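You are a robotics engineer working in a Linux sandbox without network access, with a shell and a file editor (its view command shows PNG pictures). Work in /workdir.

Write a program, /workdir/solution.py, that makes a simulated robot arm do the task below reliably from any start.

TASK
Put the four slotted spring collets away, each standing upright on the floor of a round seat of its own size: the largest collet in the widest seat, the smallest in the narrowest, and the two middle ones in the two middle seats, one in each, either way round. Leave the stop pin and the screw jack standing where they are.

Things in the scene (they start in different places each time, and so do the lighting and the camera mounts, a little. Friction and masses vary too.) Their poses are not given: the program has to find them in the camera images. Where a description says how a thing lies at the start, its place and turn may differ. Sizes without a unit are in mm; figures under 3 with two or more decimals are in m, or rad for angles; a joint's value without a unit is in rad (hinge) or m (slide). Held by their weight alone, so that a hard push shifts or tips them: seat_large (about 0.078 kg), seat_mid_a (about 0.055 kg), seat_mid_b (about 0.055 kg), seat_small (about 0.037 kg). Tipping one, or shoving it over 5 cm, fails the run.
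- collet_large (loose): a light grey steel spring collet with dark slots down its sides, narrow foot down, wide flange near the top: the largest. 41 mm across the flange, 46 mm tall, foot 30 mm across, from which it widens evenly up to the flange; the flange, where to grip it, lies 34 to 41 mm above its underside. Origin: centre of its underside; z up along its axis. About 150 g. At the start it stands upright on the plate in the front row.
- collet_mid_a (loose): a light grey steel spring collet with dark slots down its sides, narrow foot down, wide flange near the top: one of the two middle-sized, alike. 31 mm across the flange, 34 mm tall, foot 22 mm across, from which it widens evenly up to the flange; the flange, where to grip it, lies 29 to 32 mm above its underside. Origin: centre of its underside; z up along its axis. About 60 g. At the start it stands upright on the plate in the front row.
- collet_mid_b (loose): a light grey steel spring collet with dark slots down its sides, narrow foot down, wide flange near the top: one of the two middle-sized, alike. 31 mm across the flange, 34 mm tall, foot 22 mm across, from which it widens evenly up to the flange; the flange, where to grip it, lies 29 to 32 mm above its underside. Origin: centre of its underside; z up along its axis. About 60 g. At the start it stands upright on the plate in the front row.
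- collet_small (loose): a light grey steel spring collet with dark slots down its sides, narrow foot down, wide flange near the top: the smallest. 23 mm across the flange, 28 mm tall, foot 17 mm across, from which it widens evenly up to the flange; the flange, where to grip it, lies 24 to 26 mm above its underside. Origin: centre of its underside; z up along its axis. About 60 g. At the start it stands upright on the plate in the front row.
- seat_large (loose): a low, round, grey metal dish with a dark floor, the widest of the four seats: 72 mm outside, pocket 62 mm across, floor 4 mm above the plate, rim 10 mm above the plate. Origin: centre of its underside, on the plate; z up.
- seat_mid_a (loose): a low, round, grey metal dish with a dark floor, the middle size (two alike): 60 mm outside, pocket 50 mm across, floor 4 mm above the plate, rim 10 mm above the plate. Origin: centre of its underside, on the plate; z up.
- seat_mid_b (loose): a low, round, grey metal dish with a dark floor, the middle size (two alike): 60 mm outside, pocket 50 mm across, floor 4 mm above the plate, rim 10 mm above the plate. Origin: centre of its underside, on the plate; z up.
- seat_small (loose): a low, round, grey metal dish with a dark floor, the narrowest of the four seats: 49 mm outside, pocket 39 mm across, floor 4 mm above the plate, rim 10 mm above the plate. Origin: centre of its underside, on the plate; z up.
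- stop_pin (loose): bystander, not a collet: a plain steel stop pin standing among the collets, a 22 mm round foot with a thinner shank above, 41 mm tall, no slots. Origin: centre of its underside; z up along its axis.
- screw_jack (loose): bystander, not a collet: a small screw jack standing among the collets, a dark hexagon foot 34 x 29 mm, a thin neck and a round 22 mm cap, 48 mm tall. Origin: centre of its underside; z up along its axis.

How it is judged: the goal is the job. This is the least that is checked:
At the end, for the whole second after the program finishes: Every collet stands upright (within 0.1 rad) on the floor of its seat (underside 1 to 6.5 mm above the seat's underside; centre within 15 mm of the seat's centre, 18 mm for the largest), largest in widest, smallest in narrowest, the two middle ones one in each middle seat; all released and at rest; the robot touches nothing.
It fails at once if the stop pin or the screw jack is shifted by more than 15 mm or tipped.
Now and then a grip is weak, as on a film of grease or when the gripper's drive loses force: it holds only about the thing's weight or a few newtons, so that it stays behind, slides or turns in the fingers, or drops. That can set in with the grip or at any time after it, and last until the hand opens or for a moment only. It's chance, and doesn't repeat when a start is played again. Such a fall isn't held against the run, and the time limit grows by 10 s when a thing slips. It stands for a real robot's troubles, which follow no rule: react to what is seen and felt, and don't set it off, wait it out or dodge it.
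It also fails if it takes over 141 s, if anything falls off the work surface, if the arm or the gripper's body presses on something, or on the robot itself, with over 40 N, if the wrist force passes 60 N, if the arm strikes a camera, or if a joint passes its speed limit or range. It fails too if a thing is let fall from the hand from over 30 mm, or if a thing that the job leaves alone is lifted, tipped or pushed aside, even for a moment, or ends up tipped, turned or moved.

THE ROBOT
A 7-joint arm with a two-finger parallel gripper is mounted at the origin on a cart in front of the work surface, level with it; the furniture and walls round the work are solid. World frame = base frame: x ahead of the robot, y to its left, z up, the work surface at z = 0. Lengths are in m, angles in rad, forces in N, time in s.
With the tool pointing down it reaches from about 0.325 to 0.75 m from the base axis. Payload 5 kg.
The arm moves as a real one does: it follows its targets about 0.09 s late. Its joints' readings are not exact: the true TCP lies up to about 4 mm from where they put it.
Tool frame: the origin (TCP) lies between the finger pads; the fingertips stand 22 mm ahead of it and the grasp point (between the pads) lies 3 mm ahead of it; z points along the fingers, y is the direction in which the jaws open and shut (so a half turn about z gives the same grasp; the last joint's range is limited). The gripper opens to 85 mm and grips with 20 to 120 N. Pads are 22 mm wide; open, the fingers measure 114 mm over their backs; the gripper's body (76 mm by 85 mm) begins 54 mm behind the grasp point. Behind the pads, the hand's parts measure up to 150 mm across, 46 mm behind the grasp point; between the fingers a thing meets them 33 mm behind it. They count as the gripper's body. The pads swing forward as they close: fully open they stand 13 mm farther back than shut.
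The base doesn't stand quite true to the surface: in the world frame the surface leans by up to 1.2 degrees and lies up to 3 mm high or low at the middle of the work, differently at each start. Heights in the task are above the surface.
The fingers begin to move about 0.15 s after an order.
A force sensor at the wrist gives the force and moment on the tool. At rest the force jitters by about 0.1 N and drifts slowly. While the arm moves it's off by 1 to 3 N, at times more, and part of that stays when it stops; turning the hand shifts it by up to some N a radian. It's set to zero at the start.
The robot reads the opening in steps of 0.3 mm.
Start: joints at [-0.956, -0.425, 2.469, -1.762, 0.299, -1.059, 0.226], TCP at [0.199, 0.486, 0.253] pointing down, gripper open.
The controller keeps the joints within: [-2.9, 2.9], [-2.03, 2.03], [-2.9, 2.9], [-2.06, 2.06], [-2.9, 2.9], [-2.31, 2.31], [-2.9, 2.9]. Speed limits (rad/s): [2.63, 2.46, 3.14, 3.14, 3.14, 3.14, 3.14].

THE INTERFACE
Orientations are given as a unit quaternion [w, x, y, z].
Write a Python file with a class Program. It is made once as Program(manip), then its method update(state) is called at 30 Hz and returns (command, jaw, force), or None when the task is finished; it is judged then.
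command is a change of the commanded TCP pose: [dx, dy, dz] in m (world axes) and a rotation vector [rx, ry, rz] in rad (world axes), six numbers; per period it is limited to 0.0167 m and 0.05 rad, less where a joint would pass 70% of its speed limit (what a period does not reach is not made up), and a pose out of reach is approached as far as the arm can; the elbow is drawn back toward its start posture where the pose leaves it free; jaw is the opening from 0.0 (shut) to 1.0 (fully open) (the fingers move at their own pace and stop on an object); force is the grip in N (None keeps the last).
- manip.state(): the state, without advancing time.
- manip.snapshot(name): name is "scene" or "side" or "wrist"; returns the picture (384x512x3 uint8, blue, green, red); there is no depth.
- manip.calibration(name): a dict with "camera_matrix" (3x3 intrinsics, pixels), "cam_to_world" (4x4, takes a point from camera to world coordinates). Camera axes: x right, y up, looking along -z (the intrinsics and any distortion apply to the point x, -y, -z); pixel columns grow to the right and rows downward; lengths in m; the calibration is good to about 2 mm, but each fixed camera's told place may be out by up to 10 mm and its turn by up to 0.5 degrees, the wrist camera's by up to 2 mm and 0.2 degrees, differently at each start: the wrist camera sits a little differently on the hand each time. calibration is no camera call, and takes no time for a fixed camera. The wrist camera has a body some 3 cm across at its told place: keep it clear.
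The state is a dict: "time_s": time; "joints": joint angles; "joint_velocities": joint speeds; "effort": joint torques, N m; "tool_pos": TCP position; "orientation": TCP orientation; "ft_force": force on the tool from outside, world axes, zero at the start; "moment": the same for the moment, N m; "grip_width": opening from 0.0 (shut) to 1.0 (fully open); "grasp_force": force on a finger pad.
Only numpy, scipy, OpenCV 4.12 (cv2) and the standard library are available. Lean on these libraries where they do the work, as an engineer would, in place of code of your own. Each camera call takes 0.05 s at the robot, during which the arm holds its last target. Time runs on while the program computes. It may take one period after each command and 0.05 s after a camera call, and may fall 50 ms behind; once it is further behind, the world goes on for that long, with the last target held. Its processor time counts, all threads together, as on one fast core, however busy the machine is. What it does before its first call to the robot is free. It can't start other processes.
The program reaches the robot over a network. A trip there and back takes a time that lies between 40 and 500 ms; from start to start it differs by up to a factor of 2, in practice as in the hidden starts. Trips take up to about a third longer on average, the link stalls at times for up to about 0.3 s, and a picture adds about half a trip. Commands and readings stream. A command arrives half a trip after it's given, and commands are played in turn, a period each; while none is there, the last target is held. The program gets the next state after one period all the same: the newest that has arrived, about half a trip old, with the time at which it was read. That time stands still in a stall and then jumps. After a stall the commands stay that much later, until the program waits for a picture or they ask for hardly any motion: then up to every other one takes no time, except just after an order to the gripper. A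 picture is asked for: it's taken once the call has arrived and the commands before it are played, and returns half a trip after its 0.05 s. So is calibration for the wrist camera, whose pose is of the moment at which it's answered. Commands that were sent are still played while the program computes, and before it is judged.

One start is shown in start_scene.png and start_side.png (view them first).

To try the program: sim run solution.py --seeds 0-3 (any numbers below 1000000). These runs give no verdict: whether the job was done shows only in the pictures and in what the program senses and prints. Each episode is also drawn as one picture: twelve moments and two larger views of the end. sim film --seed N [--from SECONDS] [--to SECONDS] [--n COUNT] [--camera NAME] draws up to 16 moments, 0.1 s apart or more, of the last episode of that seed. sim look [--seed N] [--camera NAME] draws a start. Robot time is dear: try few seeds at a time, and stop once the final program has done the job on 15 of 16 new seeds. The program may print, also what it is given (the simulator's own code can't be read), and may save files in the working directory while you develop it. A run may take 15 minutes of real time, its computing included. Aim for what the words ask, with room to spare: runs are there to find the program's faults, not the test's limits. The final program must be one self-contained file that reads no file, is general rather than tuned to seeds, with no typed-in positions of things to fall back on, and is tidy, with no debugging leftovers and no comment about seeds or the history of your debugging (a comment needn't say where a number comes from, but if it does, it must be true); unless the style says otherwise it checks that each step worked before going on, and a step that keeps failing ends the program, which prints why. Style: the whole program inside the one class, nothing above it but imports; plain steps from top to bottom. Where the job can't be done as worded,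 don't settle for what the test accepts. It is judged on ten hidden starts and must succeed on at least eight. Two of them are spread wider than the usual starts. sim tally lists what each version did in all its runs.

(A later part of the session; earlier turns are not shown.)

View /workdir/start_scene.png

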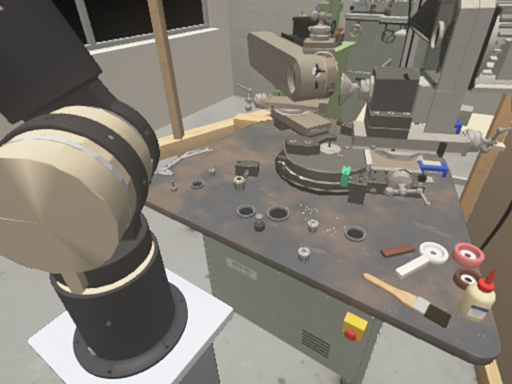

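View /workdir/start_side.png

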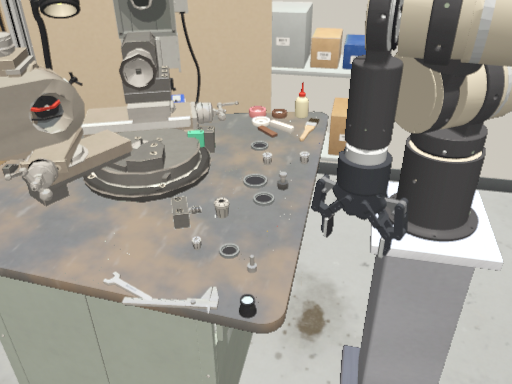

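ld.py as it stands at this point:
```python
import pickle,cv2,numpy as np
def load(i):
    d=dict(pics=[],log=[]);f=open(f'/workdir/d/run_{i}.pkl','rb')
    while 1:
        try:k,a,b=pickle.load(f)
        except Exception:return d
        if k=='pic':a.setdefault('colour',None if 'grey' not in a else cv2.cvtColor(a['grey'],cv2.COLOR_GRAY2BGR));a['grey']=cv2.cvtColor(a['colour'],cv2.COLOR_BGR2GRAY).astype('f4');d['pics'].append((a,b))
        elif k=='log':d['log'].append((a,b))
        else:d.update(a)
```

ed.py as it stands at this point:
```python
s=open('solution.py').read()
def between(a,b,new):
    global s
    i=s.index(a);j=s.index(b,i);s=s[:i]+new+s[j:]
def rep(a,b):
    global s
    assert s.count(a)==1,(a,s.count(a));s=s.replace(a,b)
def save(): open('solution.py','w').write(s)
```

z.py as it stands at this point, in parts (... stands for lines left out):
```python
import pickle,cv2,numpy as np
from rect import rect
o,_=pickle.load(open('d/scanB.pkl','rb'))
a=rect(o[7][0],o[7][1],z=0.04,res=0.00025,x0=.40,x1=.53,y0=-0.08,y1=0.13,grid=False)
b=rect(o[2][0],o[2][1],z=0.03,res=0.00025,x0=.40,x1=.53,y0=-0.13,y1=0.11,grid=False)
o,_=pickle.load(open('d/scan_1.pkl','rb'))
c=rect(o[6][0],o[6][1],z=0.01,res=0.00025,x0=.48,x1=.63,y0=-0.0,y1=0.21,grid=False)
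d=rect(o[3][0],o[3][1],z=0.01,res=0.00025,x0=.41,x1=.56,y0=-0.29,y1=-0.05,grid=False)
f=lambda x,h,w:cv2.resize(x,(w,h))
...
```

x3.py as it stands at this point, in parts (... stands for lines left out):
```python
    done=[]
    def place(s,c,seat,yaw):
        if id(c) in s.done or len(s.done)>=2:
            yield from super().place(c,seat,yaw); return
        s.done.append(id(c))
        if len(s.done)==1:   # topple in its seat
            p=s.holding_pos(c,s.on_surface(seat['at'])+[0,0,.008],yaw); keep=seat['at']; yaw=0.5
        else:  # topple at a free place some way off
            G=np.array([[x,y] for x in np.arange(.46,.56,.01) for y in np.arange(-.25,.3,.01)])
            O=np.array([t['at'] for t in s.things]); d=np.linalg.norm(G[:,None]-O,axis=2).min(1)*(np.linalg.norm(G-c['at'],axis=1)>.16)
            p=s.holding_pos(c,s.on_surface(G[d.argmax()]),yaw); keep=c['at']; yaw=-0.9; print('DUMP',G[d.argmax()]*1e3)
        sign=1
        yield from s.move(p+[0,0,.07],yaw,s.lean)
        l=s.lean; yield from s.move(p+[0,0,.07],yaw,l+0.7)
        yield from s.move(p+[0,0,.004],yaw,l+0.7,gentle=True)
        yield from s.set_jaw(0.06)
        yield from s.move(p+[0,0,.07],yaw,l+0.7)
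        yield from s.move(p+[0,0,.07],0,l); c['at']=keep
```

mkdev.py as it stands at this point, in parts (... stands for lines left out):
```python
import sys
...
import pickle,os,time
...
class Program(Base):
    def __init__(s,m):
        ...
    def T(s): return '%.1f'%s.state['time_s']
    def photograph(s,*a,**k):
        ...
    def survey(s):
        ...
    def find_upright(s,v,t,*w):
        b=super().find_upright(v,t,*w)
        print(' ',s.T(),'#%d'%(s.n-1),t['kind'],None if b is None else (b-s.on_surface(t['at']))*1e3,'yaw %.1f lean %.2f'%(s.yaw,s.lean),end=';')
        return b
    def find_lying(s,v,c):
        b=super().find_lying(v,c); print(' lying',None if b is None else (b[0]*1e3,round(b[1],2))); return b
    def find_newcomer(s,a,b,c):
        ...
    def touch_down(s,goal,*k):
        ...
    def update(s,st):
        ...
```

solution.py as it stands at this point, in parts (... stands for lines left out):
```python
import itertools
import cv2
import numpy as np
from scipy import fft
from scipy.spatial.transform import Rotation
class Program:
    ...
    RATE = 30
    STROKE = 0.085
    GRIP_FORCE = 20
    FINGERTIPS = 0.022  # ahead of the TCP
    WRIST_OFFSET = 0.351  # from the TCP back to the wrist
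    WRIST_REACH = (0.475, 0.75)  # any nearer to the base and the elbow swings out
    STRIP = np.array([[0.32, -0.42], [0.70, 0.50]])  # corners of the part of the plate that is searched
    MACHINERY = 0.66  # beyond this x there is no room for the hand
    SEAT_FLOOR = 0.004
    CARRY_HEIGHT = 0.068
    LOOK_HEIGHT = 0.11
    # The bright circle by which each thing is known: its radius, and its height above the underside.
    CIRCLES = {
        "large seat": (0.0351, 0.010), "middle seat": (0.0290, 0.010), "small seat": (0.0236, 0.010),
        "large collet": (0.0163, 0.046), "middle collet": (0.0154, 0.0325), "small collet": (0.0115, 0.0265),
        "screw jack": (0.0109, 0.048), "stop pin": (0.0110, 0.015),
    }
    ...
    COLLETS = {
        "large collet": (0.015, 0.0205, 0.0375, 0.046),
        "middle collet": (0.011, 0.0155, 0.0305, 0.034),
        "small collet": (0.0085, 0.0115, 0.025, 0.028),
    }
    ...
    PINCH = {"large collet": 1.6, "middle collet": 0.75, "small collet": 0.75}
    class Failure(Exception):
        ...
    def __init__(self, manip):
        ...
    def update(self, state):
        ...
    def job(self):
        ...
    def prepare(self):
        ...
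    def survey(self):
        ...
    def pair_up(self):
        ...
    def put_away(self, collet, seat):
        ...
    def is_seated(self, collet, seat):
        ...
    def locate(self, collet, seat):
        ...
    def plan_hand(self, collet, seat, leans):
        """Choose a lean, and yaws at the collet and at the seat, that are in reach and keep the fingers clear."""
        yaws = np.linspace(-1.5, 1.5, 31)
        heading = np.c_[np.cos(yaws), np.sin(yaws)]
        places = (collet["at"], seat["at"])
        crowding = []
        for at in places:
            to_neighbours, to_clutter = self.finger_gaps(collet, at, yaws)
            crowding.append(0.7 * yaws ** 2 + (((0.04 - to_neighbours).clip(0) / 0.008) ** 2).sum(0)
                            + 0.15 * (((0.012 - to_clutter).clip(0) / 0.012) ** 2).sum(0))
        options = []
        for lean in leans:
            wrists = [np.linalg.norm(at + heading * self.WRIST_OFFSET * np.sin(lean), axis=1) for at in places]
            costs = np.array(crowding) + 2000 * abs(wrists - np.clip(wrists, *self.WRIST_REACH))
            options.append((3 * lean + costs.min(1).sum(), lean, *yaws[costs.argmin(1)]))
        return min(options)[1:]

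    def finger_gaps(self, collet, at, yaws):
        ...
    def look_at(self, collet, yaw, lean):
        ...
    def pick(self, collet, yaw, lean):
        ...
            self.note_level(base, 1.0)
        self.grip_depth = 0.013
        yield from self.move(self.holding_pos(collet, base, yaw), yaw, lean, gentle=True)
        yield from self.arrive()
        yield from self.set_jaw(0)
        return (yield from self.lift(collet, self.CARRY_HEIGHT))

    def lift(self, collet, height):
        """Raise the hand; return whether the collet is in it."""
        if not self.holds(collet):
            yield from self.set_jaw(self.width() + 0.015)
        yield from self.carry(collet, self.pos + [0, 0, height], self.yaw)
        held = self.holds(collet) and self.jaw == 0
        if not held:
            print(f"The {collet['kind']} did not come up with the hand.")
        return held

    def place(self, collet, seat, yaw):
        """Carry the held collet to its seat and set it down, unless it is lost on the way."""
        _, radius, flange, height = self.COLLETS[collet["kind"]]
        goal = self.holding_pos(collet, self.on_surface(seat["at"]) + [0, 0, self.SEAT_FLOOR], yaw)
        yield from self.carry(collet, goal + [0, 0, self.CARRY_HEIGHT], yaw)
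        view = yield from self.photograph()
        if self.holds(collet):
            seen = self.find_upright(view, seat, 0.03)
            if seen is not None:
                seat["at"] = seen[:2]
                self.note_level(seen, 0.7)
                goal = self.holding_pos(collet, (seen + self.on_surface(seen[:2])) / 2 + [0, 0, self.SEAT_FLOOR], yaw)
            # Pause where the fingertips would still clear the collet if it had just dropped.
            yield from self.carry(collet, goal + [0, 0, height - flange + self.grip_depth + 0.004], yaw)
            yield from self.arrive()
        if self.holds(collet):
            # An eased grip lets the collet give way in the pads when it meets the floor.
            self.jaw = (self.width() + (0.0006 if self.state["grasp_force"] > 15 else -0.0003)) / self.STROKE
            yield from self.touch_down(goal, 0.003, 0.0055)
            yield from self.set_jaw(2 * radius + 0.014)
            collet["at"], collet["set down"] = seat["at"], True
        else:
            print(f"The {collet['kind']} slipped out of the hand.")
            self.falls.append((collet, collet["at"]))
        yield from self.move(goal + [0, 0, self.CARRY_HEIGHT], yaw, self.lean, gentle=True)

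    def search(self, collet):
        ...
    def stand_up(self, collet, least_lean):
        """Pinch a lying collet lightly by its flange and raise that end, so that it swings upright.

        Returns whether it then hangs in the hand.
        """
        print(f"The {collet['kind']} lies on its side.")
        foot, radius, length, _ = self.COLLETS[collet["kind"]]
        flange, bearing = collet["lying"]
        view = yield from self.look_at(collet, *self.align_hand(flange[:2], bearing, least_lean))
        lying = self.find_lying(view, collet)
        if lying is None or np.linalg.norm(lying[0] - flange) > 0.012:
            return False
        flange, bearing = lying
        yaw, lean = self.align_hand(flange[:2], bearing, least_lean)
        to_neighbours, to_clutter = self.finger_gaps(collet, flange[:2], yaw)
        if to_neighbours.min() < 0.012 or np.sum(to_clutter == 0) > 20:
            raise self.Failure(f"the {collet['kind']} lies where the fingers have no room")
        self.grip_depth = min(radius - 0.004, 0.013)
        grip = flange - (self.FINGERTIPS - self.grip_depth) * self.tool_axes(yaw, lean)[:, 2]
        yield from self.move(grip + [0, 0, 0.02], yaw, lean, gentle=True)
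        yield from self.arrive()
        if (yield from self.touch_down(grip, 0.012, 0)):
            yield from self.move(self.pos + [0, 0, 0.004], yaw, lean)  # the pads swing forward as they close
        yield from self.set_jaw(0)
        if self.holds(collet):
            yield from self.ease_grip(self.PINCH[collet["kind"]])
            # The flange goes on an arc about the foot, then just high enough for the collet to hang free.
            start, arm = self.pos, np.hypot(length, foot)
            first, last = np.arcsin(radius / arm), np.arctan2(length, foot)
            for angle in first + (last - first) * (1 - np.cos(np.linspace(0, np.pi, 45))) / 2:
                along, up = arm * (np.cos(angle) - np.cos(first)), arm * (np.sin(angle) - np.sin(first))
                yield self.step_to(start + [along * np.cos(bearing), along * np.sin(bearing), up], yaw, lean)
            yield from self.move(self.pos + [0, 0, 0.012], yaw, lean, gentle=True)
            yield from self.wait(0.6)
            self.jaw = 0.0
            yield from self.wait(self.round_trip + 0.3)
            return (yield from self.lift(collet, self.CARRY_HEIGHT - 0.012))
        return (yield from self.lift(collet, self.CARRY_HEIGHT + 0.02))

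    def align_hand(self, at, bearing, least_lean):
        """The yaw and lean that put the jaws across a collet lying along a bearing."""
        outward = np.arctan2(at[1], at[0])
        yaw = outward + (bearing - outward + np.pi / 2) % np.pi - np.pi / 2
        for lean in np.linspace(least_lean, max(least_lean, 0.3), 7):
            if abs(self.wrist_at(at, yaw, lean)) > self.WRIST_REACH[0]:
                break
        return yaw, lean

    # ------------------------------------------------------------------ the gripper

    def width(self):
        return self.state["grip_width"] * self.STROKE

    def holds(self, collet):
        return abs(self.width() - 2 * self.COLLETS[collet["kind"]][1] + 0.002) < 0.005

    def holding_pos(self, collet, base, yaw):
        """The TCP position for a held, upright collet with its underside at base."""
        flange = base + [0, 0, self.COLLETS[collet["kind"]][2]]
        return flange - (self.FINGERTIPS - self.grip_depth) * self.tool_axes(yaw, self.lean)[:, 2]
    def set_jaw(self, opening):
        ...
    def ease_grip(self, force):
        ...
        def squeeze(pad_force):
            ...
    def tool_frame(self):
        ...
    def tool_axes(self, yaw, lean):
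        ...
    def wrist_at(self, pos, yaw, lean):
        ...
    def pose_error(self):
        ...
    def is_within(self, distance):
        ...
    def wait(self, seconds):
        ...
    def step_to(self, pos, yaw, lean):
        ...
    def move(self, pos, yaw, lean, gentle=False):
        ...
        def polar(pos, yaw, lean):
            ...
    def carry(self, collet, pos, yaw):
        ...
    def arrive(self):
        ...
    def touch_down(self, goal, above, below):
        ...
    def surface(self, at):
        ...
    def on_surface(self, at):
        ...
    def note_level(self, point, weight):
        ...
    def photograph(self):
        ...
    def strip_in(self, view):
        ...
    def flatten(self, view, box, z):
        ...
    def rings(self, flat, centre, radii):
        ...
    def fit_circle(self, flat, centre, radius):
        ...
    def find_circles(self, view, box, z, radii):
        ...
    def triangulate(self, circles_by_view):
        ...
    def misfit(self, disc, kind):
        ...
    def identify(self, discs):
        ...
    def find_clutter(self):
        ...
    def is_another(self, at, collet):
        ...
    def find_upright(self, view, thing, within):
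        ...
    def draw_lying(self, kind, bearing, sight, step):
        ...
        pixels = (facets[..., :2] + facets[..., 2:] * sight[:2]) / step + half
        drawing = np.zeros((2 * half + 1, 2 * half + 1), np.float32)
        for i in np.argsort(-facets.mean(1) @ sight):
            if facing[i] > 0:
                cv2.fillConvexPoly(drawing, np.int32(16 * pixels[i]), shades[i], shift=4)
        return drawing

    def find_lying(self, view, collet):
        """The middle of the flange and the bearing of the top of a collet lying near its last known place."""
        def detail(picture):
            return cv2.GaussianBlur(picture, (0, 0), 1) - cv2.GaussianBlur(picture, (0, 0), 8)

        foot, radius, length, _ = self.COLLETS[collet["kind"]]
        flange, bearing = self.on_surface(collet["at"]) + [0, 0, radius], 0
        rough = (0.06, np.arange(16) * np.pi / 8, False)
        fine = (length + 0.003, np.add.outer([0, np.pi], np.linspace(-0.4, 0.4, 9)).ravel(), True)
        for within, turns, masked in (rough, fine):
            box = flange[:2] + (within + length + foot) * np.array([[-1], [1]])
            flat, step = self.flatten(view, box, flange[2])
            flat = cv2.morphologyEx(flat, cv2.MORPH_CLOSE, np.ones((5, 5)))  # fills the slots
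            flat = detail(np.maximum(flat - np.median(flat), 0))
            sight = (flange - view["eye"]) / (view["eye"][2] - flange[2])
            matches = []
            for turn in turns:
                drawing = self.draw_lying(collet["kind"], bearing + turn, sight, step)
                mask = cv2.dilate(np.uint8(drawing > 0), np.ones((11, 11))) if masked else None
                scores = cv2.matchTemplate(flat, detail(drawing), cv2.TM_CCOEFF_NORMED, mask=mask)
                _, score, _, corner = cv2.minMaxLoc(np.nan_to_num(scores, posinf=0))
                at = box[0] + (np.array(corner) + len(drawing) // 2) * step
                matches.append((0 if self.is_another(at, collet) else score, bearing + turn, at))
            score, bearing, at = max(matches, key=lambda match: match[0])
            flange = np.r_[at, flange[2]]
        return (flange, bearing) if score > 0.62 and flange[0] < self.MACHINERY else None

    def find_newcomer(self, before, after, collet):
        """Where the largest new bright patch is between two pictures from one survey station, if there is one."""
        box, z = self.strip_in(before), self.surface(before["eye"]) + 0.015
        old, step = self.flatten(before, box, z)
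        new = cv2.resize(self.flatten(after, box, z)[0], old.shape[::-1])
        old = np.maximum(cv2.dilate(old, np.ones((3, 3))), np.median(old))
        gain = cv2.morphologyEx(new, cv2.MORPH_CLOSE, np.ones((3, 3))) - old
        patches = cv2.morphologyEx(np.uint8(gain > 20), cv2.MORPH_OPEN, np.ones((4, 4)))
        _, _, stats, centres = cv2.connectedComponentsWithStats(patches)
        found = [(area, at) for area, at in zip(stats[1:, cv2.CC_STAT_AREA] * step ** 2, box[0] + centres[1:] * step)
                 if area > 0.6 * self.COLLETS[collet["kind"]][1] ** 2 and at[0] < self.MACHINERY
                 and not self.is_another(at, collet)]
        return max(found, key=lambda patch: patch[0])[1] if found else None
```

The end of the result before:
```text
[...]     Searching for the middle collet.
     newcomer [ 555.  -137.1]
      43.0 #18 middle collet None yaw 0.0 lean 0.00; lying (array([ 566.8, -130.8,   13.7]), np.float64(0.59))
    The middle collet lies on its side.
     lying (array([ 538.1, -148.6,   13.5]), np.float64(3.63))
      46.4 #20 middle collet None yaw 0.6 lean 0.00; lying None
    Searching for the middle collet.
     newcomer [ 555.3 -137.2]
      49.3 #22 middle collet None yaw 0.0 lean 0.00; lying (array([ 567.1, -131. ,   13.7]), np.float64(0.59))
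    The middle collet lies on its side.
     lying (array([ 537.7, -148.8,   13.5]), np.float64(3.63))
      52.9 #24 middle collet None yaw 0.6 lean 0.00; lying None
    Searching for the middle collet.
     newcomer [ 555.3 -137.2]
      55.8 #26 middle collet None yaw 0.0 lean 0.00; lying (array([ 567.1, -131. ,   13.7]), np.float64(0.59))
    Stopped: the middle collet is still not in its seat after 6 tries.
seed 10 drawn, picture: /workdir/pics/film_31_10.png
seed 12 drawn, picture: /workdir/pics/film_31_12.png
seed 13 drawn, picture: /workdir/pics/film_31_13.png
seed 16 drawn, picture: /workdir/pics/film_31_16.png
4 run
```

```bash
cd /workdir; python3 - <<'E'
from ld import *
from scipy.spatial.transform import Rotation as R
d=load('30205');s=d['log'][-1][0];z=R.from_quat(s['orientation'],scalar_first=True).as_matrix()[:,2];print(s['time_s'],s['tool_pos'],s['tool_pos']-.351*z,s['joints'])
rows=[]
for i in ('80213','95652','53653'):
    d=load(i);rows.append(np.hstack([cv2.resize(d['pics'][k][0]['colour'][y:y+150,140:340],None,fx=3,fy=3,interpolation=cv2.INTER_CUBIC) for k,y in ((6,70),(7,130),(8,70))]))
cv2.imwrite('z.png',np.vstack(rows))
E
```

View /workdir/z.png

View /workdir/pics/film_31_10.png

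```text
16.1 [ 0.5565597  -0.31330428  0.11452458] [ 0.7295784  -0.21865548  0.40488149] [-2.87174166 -1.37869966  2.38938966 -0.79169006  0.4009542  -1.62896524
 -0.71853956]
```

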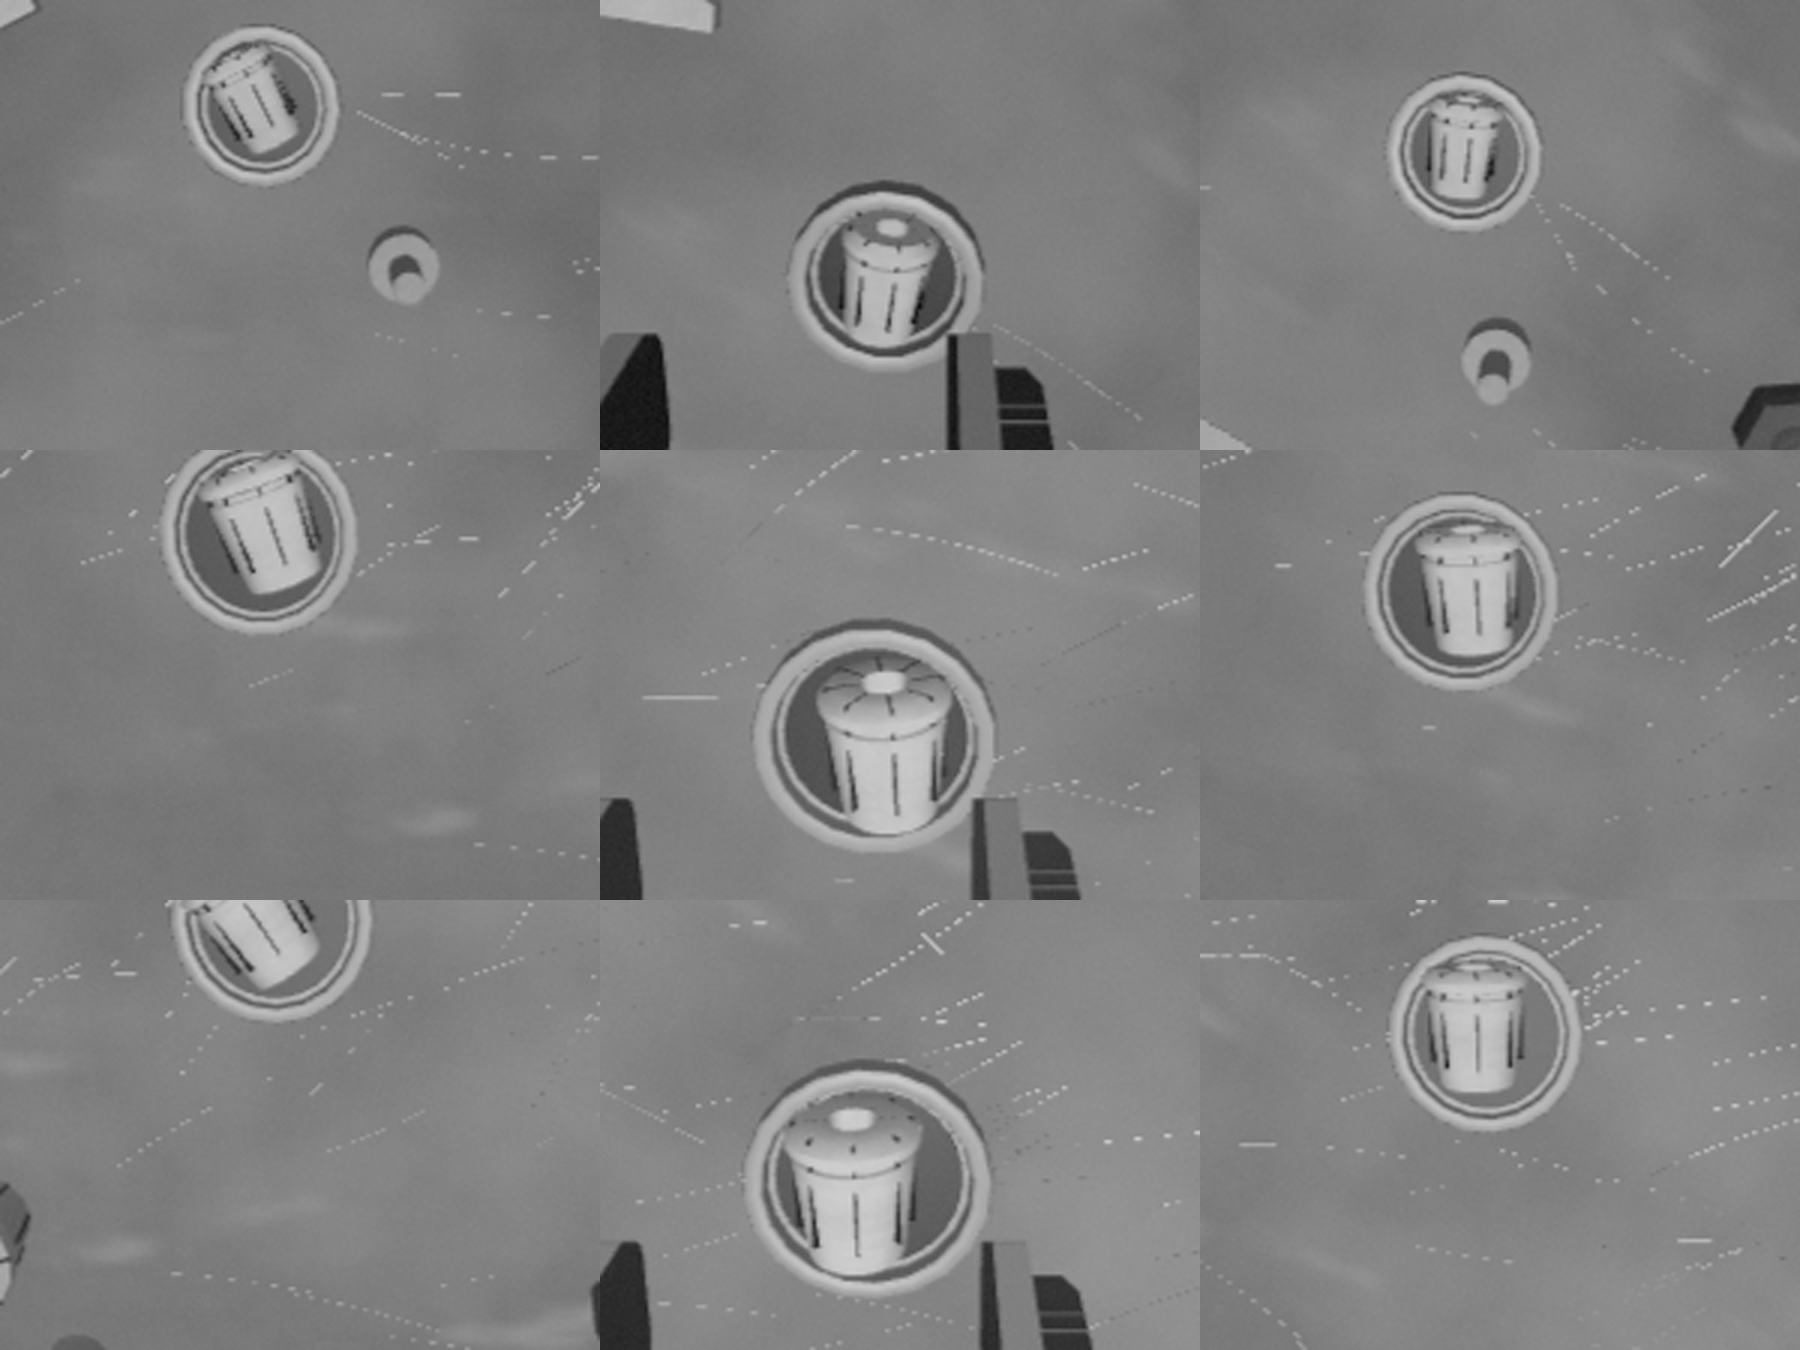

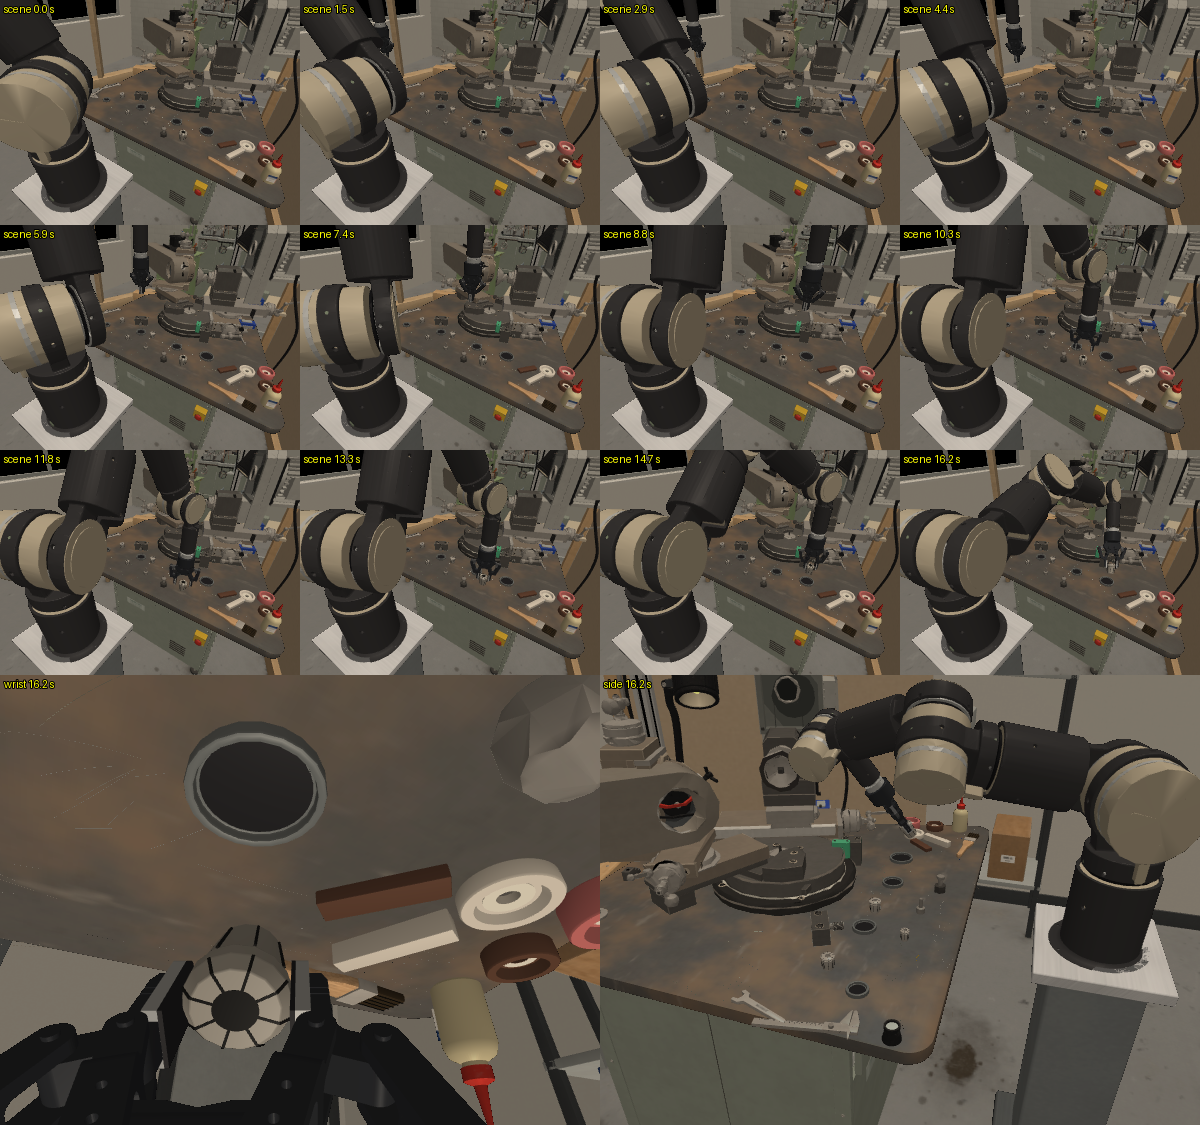

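```bash
cd /workdir; python3 - <<'E'
from ed import *
rep('''  # fills the slots
''','''  # fills the slots
            sight = (flange - view["eye"]) / (view["eye"][2] - flange[2])
            flat = self.erase_rims(flat, box[0], step, view["eye"], flange[2])
''')
rep('''0))
            sight = (flange - view["eye"]) / (view["eye"][2] - flange[2])
''','''0))
''')
rep('''    def find_lying(''','''    def erase_rims(self, flat, corner, step, eye, z):
        """Remove the seats' thin bright rims from a flattened picture, keeping what lies across them."""
        rims = np.zeros(flat.shape, np.uint8)
        for seat in self.things:
            if "seat" in seat["kind"]:
                radius, height = self.CIRCLES[seat["kind"]]
                scale = (eye[2] - z) / (eye[2] - self.surface(seat["at"]) - height)
                centre = (eye[:2] + (seat["at"] - eye[:2]) * scale - corner) / step
                cv2.circle(rims, centre.round().astype(int).tolist(), round((radius - 0.003) * scale / step), 1,
                           round(0.014 / step))
        disc = cv2.getStructuringElement(cv2.MORPH_ELLIPSE, (int(0.006 / step) * 2 + 1,) * 2)
        return np.where(rims, cv2.morphologyEx(flat, cv2.MORPH_OPEN, disc), flat)

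    def find_lying(''')
save()
E
cat > t8.py <<'E'
from ld import *
import importlib,sys
src=open('solution.py').read().replace("        return (flange, bearing) if score","        self.dbg=(score,flat,[round(m[0],2) for m in matches])\n        return (flange, bearing) if score")
exec(src)
np.set_printoptions(precision=3,suppress=True,linewidth=200)
ims=[]
for i,k,ps in (('80213','small',(6,7,8)),('95652','middle',(6,7,8)),('53653','middle',(6,7,8)),('02716','small',(13,14)),('02716','large',(6,))):
    d=load(i);P=Program(None);P.intrinsics=d['K'];P.plane=d['plane'];P.things=d['things']
    for p in ps:
        v,st=d['pics'][p];c=dict(kind=k+' collet',at=st['tool_pos'][:2]+(0.02 if st['tool_pos'][2]>.15 else 0)*np.array([1,0]))
        P.things=[t for t in d['things'] if t['kind']!=c['kind']]
        r=P.find_lying(v,c);m=P.dbg[2];print(i,p,r,max(m[:9]),max(m[9:]))
        ims.append(cv2.resize(P.dbg[1]*4+100,(300,300)))
cv2.imwrite('z.png',np.vstack([np.hstack(ims[:6]),np.hstack(ims[6:])]).clip(0,255).astype('u1'))
E
python3 t8.py; python3 - <<'E'
from ld import *
import pickle
o,_=pickle.load(open('d/scanB.pkl','rb'));d=load('20380')
K=o[10][1]['camera_matrix'];T=o[10][1]['cam_to_world']
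def r1(u,v):return T[:3,3],T[:3,:3]@np.array([(u-K[0,2])/K[0,0],-(v-K[1,2])/K[1,1],-1])
v=d['pics'][33][0]
R=[r1(409,144),(v['eye'],np.linalg.solve(v['to_pixels'],[446,24,1]))]
A=0;b=0
for p,q in R:q=q/np.linalg.norm(q);M=np.eye(3)-np.outer(q,q);A=A+M;b=b+M@p
P=np.linalg.solve(A,b);print('handle',P)
for px in ((293,101),(336,93),(391,74),(320,30)):
    p,q=r1(*px);print(p+q*(P[2]-p[2])/q[2])
E
```

View /workdir/z.png

```text
80213 6 (array([0.462, 0.334, 0.014]), np.float64(0.4926990816987241)) 0.74 0.62
80213 7 (array([0.438, 0.316, 0.015]), np.float64(3.6342917352885173)) 0.76 0.76
80213 8 (array([0.429, 0.317, 0.014]), np.float64(3.5342917352885173)) 0.75 0.65
95652 6 (array([ 0.553, -0.024,  0.02 ]), np.float64(0.29269908169872416)) 0.8 0.76
95652 7 (array([ 0.519, -0.041,  0.019]), np.float64(3.5342917352885173)) 0.65 0.7
95652 8 (array([ 0.553, -0.025,  0.019]), np.float64(0.29269908169872416)) 0.8 0.73
53653 6 (array([ 0.567, -0.13 ,  0.014]), np.float64(0.5853981633974483)) 0.77 0.75
53653 7 (array([ 0.538, -0.149,  0.013]), np.float64(3.726990816987241)) 0.72 0.66
53653 8 (array([ 0.568, -0.128,  0.014]), np.float64(6.97588438887831)) 0.71 0.71
02716 13 (array([ 0.438, -0.168,  0.006]), np.float64(0.29269908169872416)) 0.81 0.66
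02716 14 (array([ 0.437, -0.168,  0.006]), np.float64(0.29269908169872416)) 0.81 0.64
02716 6 (array([ 0.51 , -0.209,  0.015]), np.float64(0.9780972450961725)) 0.81 0.58
handle [ 0.6437376  -0.45388085  0.08247103]
[ 0.67237117 -0.34472368  0.08247103]
[ 0.68198681 -0.38025394  0.08247103]
[ 0.70090255 -0.42326777  0.08247103]
[ 0.72899781 -0.35955694  0.08247103]
```

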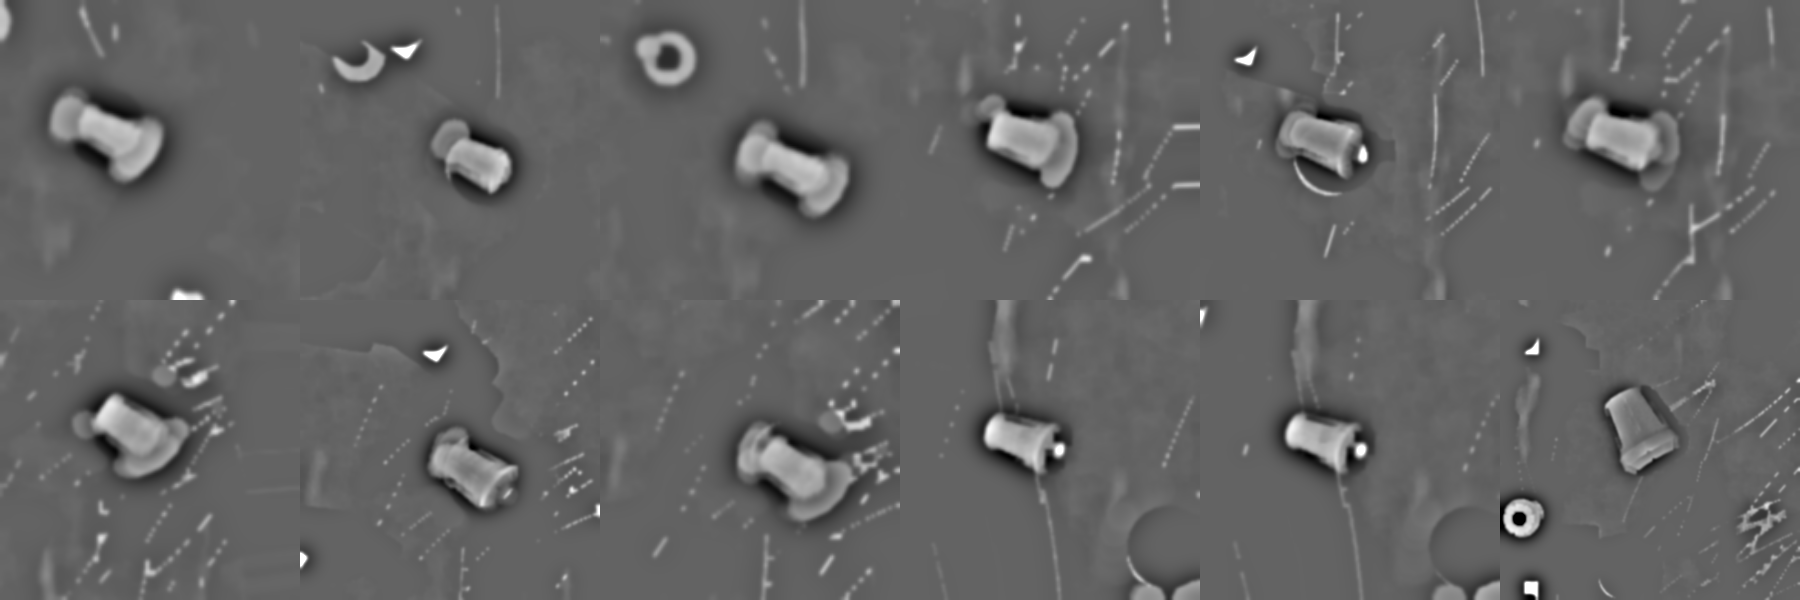

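```bash
cd /workdir; python3 - <<'E'
from ed import *
between("    def erase_rims(","    def find_newcomer",'''    def off_rims(self, shape, corner, step, eye, z):
        """A mask for a flattened picture: 0 on the seats' bright rims, 1 elsewhere."""
        mask = np.ones(shape, np.float32)
        for seat in self.things:
            if "seat" in seat["kind"]:
                radius, height = self.CIRCLES[seat["kind"]]
                scale = (eye[2] - z) / (eye[2] - self.surface(seat["at"]) - height)
                centre = (eye[:2] + (seat["at"] - eye[:2]) * scale - corner) / step
                cv2.circle(mask, centre.round().astype(int).tolist(), round((radius - 0.002) * scale / step), 0,
                           round(0.009 / step))
        return mask

    def match_drawing(self, flat, usable, drawing):
        """The best correlation of a drawing and its margin with the usable part of a picture, and where it is."""
        def total(picture, weights):
            return cv2.matchTemplate(picture, weights, cv2.TM_CCORR)

        margin = cv2.dilate(np.float32(drawing > 0), np.ones((11, 11)))
        count = total(usable, margin) + 1
        seen, drawn = total(usable * flat, margin), total(usable, drawing)
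        covariance = total(usable * flat, drawing) - seen * drawn / count
        seen_spread = total(usable * flat ** 2, margin) - seen ** 2 / count + 25 * count
        drawn_spread = total(usable, drawing ** 2) - drawn ** 2 / count + 0.01 * margin.sum()
        _, score, _, corner = cv2.minMaxLoc(covariance / np.sqrt(seen_spread * drawn_spread))
        return score, np.array(corner) + len(drawing) // 2

    def find_lying(self, view, collet):
        """The middle of the flange and the bearing of the top of a collet lying near its last known place."""
        foot, radius, length, _ = self.COLLETS[collet["kind"]]
        flange, bearing = self.on_surface(collet["at"]) + [0, 0, radius], 0
        rough = (0.06, np.arange(12) * np.pi / 6)
        fine = (length + 0.003, np.add.outer([0, np.pi], np.linspace(-0.36, 0.36, 7)).ravel())
        for within, turns in (rough, fine):
            box = flange[:2] + (within + length + foot) * np.array([[-1], [1]])
            flat, step = self.flatten(view, box, flange[2])
            flat = cv2.morphologyEx(flat, cv2.MORPH_CLOSE, np.ones((5, 5)))  # fills the slots
            flat = np.maximum(flat - np.median(flat), 0)
            usable = self.off_rims(flat.shape, box[0], step, view["eye"], flange[2])
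            sight = (flange - view["eye"]) / (view["eye"][2] - flange[2])
            matches = []
            for turn in turns:
                score, pixel = self.match_drawing(flat, usable, self.draw_lying(collet["kind"], bearing + turn, sight, step))
                at = box[0] + pixel * step
                matches.append((0 if self.is_another(at, collet) else score, bearing + turn, at))
            score, bearing, at = max(matches, key=lambda match: match[0])
            flange = np.r_[at, flange[2]]
        return (flange, bearing) if score > 0.7 and flange[0] < self.MACHINERY else None

''')
save()
E
sed -i 's/m\[:9\]/m[:7]/;s/m\[9:\]/m[7:]/;s/self.dbg=(score,flat,/self.dbg=(score,flat*usable+20*usable,/;s/P.dbg\[1\]\*4+100/P.dbg[1]*2/' t8.py
cat >> t8.py <<'E'
import time
print('negatives')
for i,k,ps in (('80213','large',(1,2,5,6)),('95652','small',(1,2,3,5,6)),('53653','middle',(1,2,5)),('64607','middle',(7,10,13,16)),('64607','small',(7,10,13,16))):
    d=load(i);P=Program(None);P.intrinsics=d['K'];P.plane=d['plane'];P.things=d['things']
    for p in ps:
        v,st=d['pics'][p];c=dict(kind=k+' collet',at=st['tool_pos'][:2]);t=time.process_time()
        P.things=[t for t in d['things'] if 'collet' not in t['kind']]
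        r=P.find_lying(v,c);print(i,k,p,round(P.dbg[0],2),round(time.process_time()-t,2),end=' | ')
E
python3 t8.py
```

View /workdir/z.png

```text
80213 6 (array([0.458, 0.33 , 0.014]), np.float64(0.4035987755982988)) 0.84 0.79
80213 7 (array([0.459, 0.328, 0.015]), np.float64(0.5235987755982988)) 0.81 0.8
80213 8 (array([0.435, 0.32 , 0.014]), np.float64(3.5451914291880917)) 0.82 0.8
95652 6 (array([ 0.554, -0.024,  0.02 ]), np.float64(0.2835987755982988)) 0.89 0.81
95652 7 (array([ 0.521, -0.042,  0.019]), np.float64(3.5451914291880917)) 0.84 0.82
95652 8 (array([ 0.554, -0.025,  0.019]), np.float64(0.2835987755982988)) 0.83 0.76
53653 6 (array([ 0.566, -0.129,  0.014]), np.float64(0.6435987755982988)) 0.89 0.84
53653 7 (array([ 0.538, -0.149,  0.013]), np.float64(3.665191429188092)) 0.82 0.83
53653 8 (array([ 0.568, -0.129,  0.014]), np.float64(0.6435987755982988)) 0.8 0.72
02716 13 (array([ 0.438, -0.168,  0.006]), np.float64(0.2835987755982988)) 0.87 0.8
02716 14 (array([ 0.438, -0.168,  0.006]), np.float64(0.2835987755982988)) 0.87 0.79
02716 6 (array([ 0.508, -0.209,  0.015]), np.float64(1.0471975511965976)) 0.89 0.79
negatives
80213 large 1 0.53 0.85 | 80213 large 2 0.52 0.78 | 80213 large 5 0.48 1.61 | 80213 large 6 0.75 1.27 | 95652 small 1 0.56 0.69 | 95652 small 2 0.41 0.65 | 95652 small 3 0.57 0.65 | 95652 small 5 0.59 1.01 | 95652 small 6 0.7 0.91 | 53653 middle 1 0.65 0.82 | 53653 middle 2 0.37 0.95 | 53653 middle 5 0.58 1.61 | 64607 middle 7 0 1.02 | 64607 middle 10 0.64 0.83 | 64607 middle 13 0.55 0.96 | 64607 middle 16 0.81 1.07 | 64607 small 7 0.68 0.73 | 64607 small 10 0.57 0.83 | 64607 small 13 0.6 0.92 | 64607 small 16 0.7 0.78 |
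```

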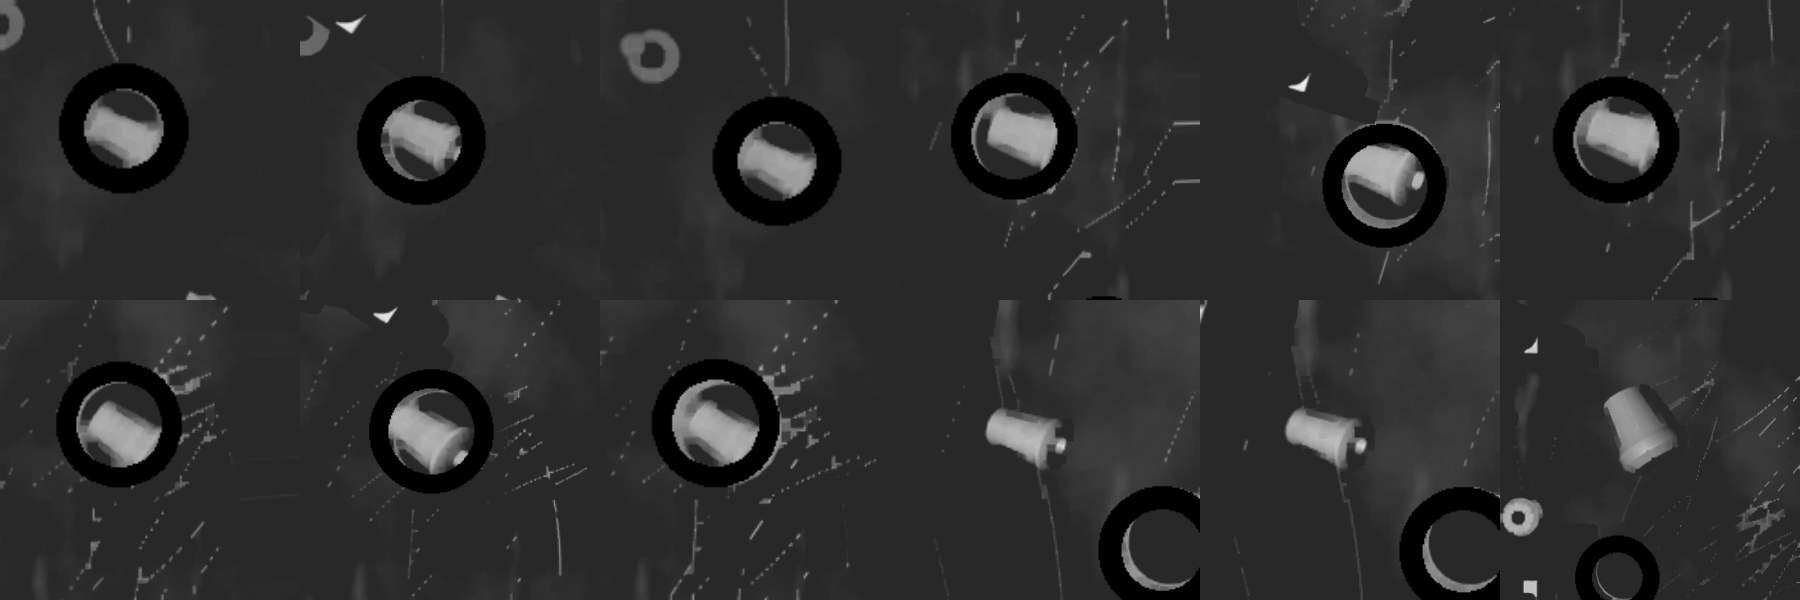

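```bash
cd /workdir; python3 - <<'E'
from ed import *
rep('''    def find_lying(self, view, collet):
        """The middle of the flange and the bearing of the top of a collet lying near its last known place."""''','''    def find_lying(self, view, collet, bearing=None):
        """The middle of the flange and the bearing of the top of a lying collet; a known bearing is only refined."""''')
between("        flange, bearing = self.on_surface(collet[\"at\"]) + [0, 0, radius], 0","            box = flange",'''        flange, nudges = self.on_surface(collet["at"]) + [0, 0, radius], np.linspace(-0.36, 0.36, 7)
        passes = [(0.015, nudges)]
        if bearing is None:
            bearing, passes = 0, [(0.06, np.arange(12) * np.pi / 6), (length + 0.003, np.r_[nudges, nudges + np.pi])]
        for within, turns in passes:
''')
rep("score > 0.7 and","score > 0.73 and")
rep('''        lying = self.find_lying(view, collet)
        if lying is None or np.linalg.norm(lying[0] - flange) > 0.012:''','''        lying = self.find_lying(view, collet, bearing)
        if lying is None:''')
between("        if self.holds(collet):\n            yield from self.ease_grip","    def align_hand",'''        if not self.holds(collet, 0.003):
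            return (yield from self.give_up_grip(collet))
        yield from self.ease_grip(self.PINCH[collet["kind"]])
        # The flange goes on an arc about the foot, then just high enough for the collet to hang free.
        start, arm = self.pos, np.hypot(length, foot)
        first, last = np.arcsin(radius / arm), np.arctan2(length, foot)
        for angle in first + (last - first) * (1 - np.cos(np.linspace(0, np.pi, 45))) / 2:
            along, up = arm * (np.cos(angle) - np.cos(first)), arm * (np.sin(angle) - np.sin(first))
            yield self.step_to(start + [along * np.cos(bearing), along * np.sin(bearing), up], yaw, lean)
        yield from self.move(self.pos + [0, 0, 0.012], yaw, lean, gentle=True)
        yield from self.wait(0.6)
        self.jaw = 0.0
        yield from self.wait(self.round_trip + 0.3)
        return (yield from self.lift(collet, self.CARRY_HEIGHT - 0.012))

''')
between("    def lift(","    def place(",'''    def lift(self, collet, height):
        """Raise a gripped collet; return whether it is still in the hand."""
        if not self.holds(collet):
            return (yield from self.give_up_grip(collet))
        yield from self.carry(collet, self.pos + [0, 0, height], self.yaw)
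        if not self.holds(collet):
            print(f"The {collet['kind']} did not come up with the hand.")
        return self.holds(collet)

    def give_up_grip(self, collet):
        """Open the hand and draw it up after a grip that missed the flange."""
        print(f"The fingers missed the flange of the {collet['kind']}.")
        yield from self.set_jaw(self.width() + 0.015)
        yield from self.move(np.r_[self.pos[:2], self.surface(self.pos) + self.LOOK_HEIGHT], self.yaw, self.lean, gentle=True)
        return False

''')
rep('''    def holds(self, collet):
        return abs(self.width() - 2 * self.COLLETS[collet["kind"]][1] + 0.002) < 0.005''','''    def holds(self, collet, tolerance=0.005):
        """Whether the opening fits the flange, which reads 2 mm narrower when gripped."""
        return abs(self.width() - 2 * self.COLLETS[collet["kind"]][1] + 0.002) < tolerance''')
between("            wrists = [","            options.append",'''            wrists = np.array([self.wrist_at(at, yaws, lean) for at in places])
            out_of_reach = abs(abs(wrists) - np.clip(abs(wrists), *self.WRIST_REACH))
            costs = np.array(crowding) + 2000 * out_of_reach + 500 * (wrists.real - self.MACHINERY).clip(0)
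''')
rep("        heading = np.c_[np.cos(yaws), np.sin(yaws)]\n","")
rep("no room for the hand","no room for the hand or the wrist")
save()
m=open('mkdev.py').read()
m=m.replace("find_lying(s,v,c)","find_lying(s,v,*c)").replace("find_lying(v,c)","find_lying(v,*c)")
open('mkdev.py','w').write(m)
E
python3 mkdev.py x3.py; sim run dev.py --seeds 12,16,13
```

```text
seed 12: ran (78.95 s, 1.84 s of it while the program computed)
  peaks (forces smoothed over 0.04 s; joint_speed as a share of its limit): {'wrist_N': 40.7, 'joint_speed': 0.46}
  printed:
    ID 20582
    9.0 trip 0.32 5 [1.4 3.1 5.6] [ 457 -250] [454  30] [572 -17] [446 322] [527 183] [490 -34] [ 455 -162] [ 552 -162] [429 185] [399 280]
      10.8 #5 small collet [ 1.1 -1.4  1.9] yaw 0.0 lean 0.00;The small collet did not come up with the hand.
      15.4 #6 small collet [3.4 2.2 4.4] yaw 0.0 lean 0.00;  16.8 #7 small collet [-3.5 -2.7 -0.6] yaw 0.0 lean 0.00;  30.0 #8 small collet None yaw 0.0 lean 0.00; lying (array([456.4, 331. ,  14.3]), np.float64(0.52))
    The small collet lies on its side.
     lying (array([458.6, 327.4,  14.4]), np.float64(0.52))
     touch False -0.1 g 0.0;The fingers missed the flange of the small collet.
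      47.9 #10 small collet None yaw 0.5 lean 0.00; lying (array([455.7, 330.4,  14.4]), np.float64(0.28))
    The small collet lies on its side.
     lying (array([457.5, 325.6,  14.4]), np.float64(0.28))
     touch False -0.1 g 0.0;The fingers missed the flange of the small collet.
      65.6 #12 small collet None yaw 0.3 lean 0.00; lying None
    Searching for the small collet.
     newcomer [446.8 326.5]
      69.0 #14 small collet None yaw 0.0 lean 0.00; lying None
    Searching for the small collet.
     newcomer [446. 328.]
      72.4 #16 small collet None yaw 0.0 lean 0.00; lying None
    Searching for the small collet.
     newcomer [446.7 326.3]
      75.8 #18 small collet None yaw 0.0 lean 0.00; lying None
    Searching for the small collet.
     newcomer [446.9 326.3]
    Stopped: cannot make out how the small collet lies.
seed 16: ran (124.12 s, 0.92 s of it while the program computed)
  peaks (forces smoothed over 0.04 s; joint_speed as a share of its limit): {'wrist_N': 24.84, 'joint_speed': 0.37}
  printed:
    ID 98779
    9.6 trip 0.44 5 [ 3.3 -4.3 10. ] [586 377] [580  85] [534 -26] [ 533 -221] [424 258] [525 278] [ 466 -156] [433 101] [ 406 -239] [ 464 -289]
      11.6 #5 middle collet [ 2.  -2.1  2.5] yaw 0.0 lean 0.00;  23.7 #6 middle collet [-4.3 -0.1 -0.8] yaw 0.0 lean 0.00;  25.2 #7 middle collet None yaw 0.0 lean 0.00;  29.6 #8 middle seat [ 1.8 -1.2  1.1] yaw 0.0 lean 0.00; touch False -5.6 g 8.4;  37.0 #9 middle collet [-11.3  -1.2   6.6] yaw 0.0 lean 0.00;  37.0 #9 middle seat [-0.6  3.   0.9] yaw 0.0 lean 0.00;  38.5 #10 middle collet [-2.2 -6.1  1.3] yaw 0.0 lean 0.00;  43.0 #11 middle seat [-0.1 -2.8  1. ] yaw 0.0 lean 0.00; touch True -3.5 g 7.0;  50.9 #12 middle collet [2.4 4.1 6.7] yaw 0.0 lean 0.00;  50.9 #12 middle seat [0.4 3.4 0.8] yaw 0.0 lean 0.00;The middle collet stands in its seat.
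      52.5 #13 small collet [ 0.8 -4.9 -3.4] yaw 0.0 lean 0.10;DUMP [ 460. -120.]
      65.6 #14 small collet None yaw 0.0 lean 0.10; lying None
    Searching for the small collet.
     newcomer [ 458.9 -109.9]
      69.2 #16 small collet None yaw 0.0 lean 0.00; lying (array([ 464.8, -126.3,   14.7]), np.float64(5.36))
    The small collet lies on its side.
     lying (array([ 466. , -125.8,   14.8]), np.float64(5.36))
     touch False -0.1 g 0.0;  86.9 #18 small seat [ 4.4 -0.1  2.2] yaw 0.0 lean 0.00; touch True 0.7 g 10.8;  92.3 #19 small collet [1.8 0.5 8.1] yaw 0.0 lean 0.00;  92.3 #19 small seat [1.7 2.3 1.6] yaw 0.0 lean 0.00;The small collet stands in its seat.
      95.3 #20 large collet [-1.  -2.  -1.3] yaw -0.2 lean 0.00;  101.3 #21 large seat [ 0.3  1.2 -5.8] yaw 0.0 lean 0.00; touch True -0.8 g 6.0;  108.7 #22 large collet [-0.4  3.1  1.9] yaw 0.0 lean 0.00;  108.7 #22 large seat [-1.3  2.1 -1.9] yaw 0.0 lean 0.00;The large collet stands in its seat.
      110.3 #23 middle collet [ 0.4 -1.4 -0.3] yaw 0.0 lean 0.00;  116.1 #24 middle seat [ 2.4 -2.1  0.8] yaw 0.3 lean 0.00; touch True -0.7 g 10.7;  122.7 #25 middle collet [0.9 3.9 7.9] yaw 0.3 lean 0.00;  122.7 #25 middle seat [0.5 2.8 3. ] yaw 0.3 lean 0.00;The middle collet stands in its seat.
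    All four collets stand in their seats.
seed 13: ran (114.77 s, 1.59 s of it while the program computed)
  peaks (forces smoothed over 0.04 s; joint_speed as a share of its limit): {'wrist_N': 23.43, 'joint_speed': 0.44}
  printed:
    ID 98899
    8.6 trip 0.26 5 [  0.1 -12.6  15.3] [565 239] [541 -11] [ 552 -143] [551 107] [456 -42] [ 416 -148] [423 312] [526 301] [ 425 -265] [400 -67]
      10.4 #5 middle collet [ 1.1 -3.3  2.7] yaw -0.4 lean 0.10;  22.5 #6 middle collet None yaw 0.0 lean 0.10; lying (array([ 565.4, -137.4,   13.6]), np.float64(0.52))
    The middle collet lies on its side.
     lying (array([ 564.6, -137.6,   13.4]), np.float64(0.52))
     touch True 3.6 g 4.3;  38.2 #8 middle seat [ 1.6 -0.8  2.3] yaw 0.0 lean 0.00; touch True 1.7 g 11.7;  44.1 #9 middle collet [ 2.8 -0.8  3.7] yaw 0.0 lean 0.00;  44.1 #9 middle seat [-1.1 -2.3 -1.8] yaw 0.0 lean 0.00;The middle collet stands in its seat.
      45.6 #10 large collet [ 0.2 -2.5 -1.5] yaw 0.0 lean 0.05;The large collet did not come up with the hand.
      49.8 #11 large collet [ 0.2  0.5 -1.1] yaw 0.0 lean 0.05;  51.1 #12 large collet [-0.7 -2.7 -1.6] yaw 0.0 lean 0.05;DUMP [460. 180.]
      63.3 #13 large collet None yaw 0.0 lean 0.05; lying None
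    Searching for the large collet.
     newcomer [465.4 184.6]
      67.0 #15 large collet None yaw 0.0 lean 0.00; lying (array([471.9, 162.1,  22.9]), np.float64(5.36))
    The large collet lies on its side.
     lying (array([471.9, 161.5,  22.6]), np.float64(5.36))
     touch False -0.1 g 0.0;  81.4 #17 large seat [ 0.1 -1.3 -0.5] yaw -0.3 lean 0.00; touch True 2.5 g 10.4;  86.2 #18 large collet [-1.  -0.1  2.3] yaw -0.3 lean 0.00;  86.2 #18 large seat [-0.9  1.7 -0.6] yaw -0.3 lean 0.00;The large collet stands in its seat.
      88.1 #19 small collet [-0.7 -0.8  0.4] yaw -0.2 lean 0.00;  93.5 #20 small seat [ 1.7 -2.   1.2] yaw 0.0 lean 0.00; touch True -0.8 g 7.7;  98.5 #21 small collet [0.5 0.8 5.6] yaw 0.0 lean 0.00;  98.5 #21 small seat [-0.8  1.8  0.5] yaw 0.0 lean 0.00;The small collet stands in its seat.
      100.2 #22 middle collet [-1.3 -2.9 -0.4] yaw 0.0 lean 0.00;  106.2 #23 middle seat [ 1.4 -1.7  1. ] yaw 0.0 lean 0.00; touch True 0.3 g 10.8;  112.0 #24 middle collet [1.1 0.2 6.3] yaw 0.0 lean 0.00;  112.0 #24 middle seat [-0.1  1.5 -0.8] yaw 0.0 lean 0.00;The middle collet stands in its seat.
      113.4 #25 small collet [-0.6 -1.6  5. ] yaw 0.0 lean 0.00;  113.4 #25 small seat [-0.9 -1.6 -1.8] yaw 0.0 lean 0.00;The small collet stands in its seat.
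    All four collets stand in their seats.
seed 12 drawn, picture: /workdir/pics/film_34_12.png
seed 13 drawn, picture: /workdir/pics/film_34_13.png
seed 16 drawn, picture: /workdir/pics/film_34_16.png
3 run
```

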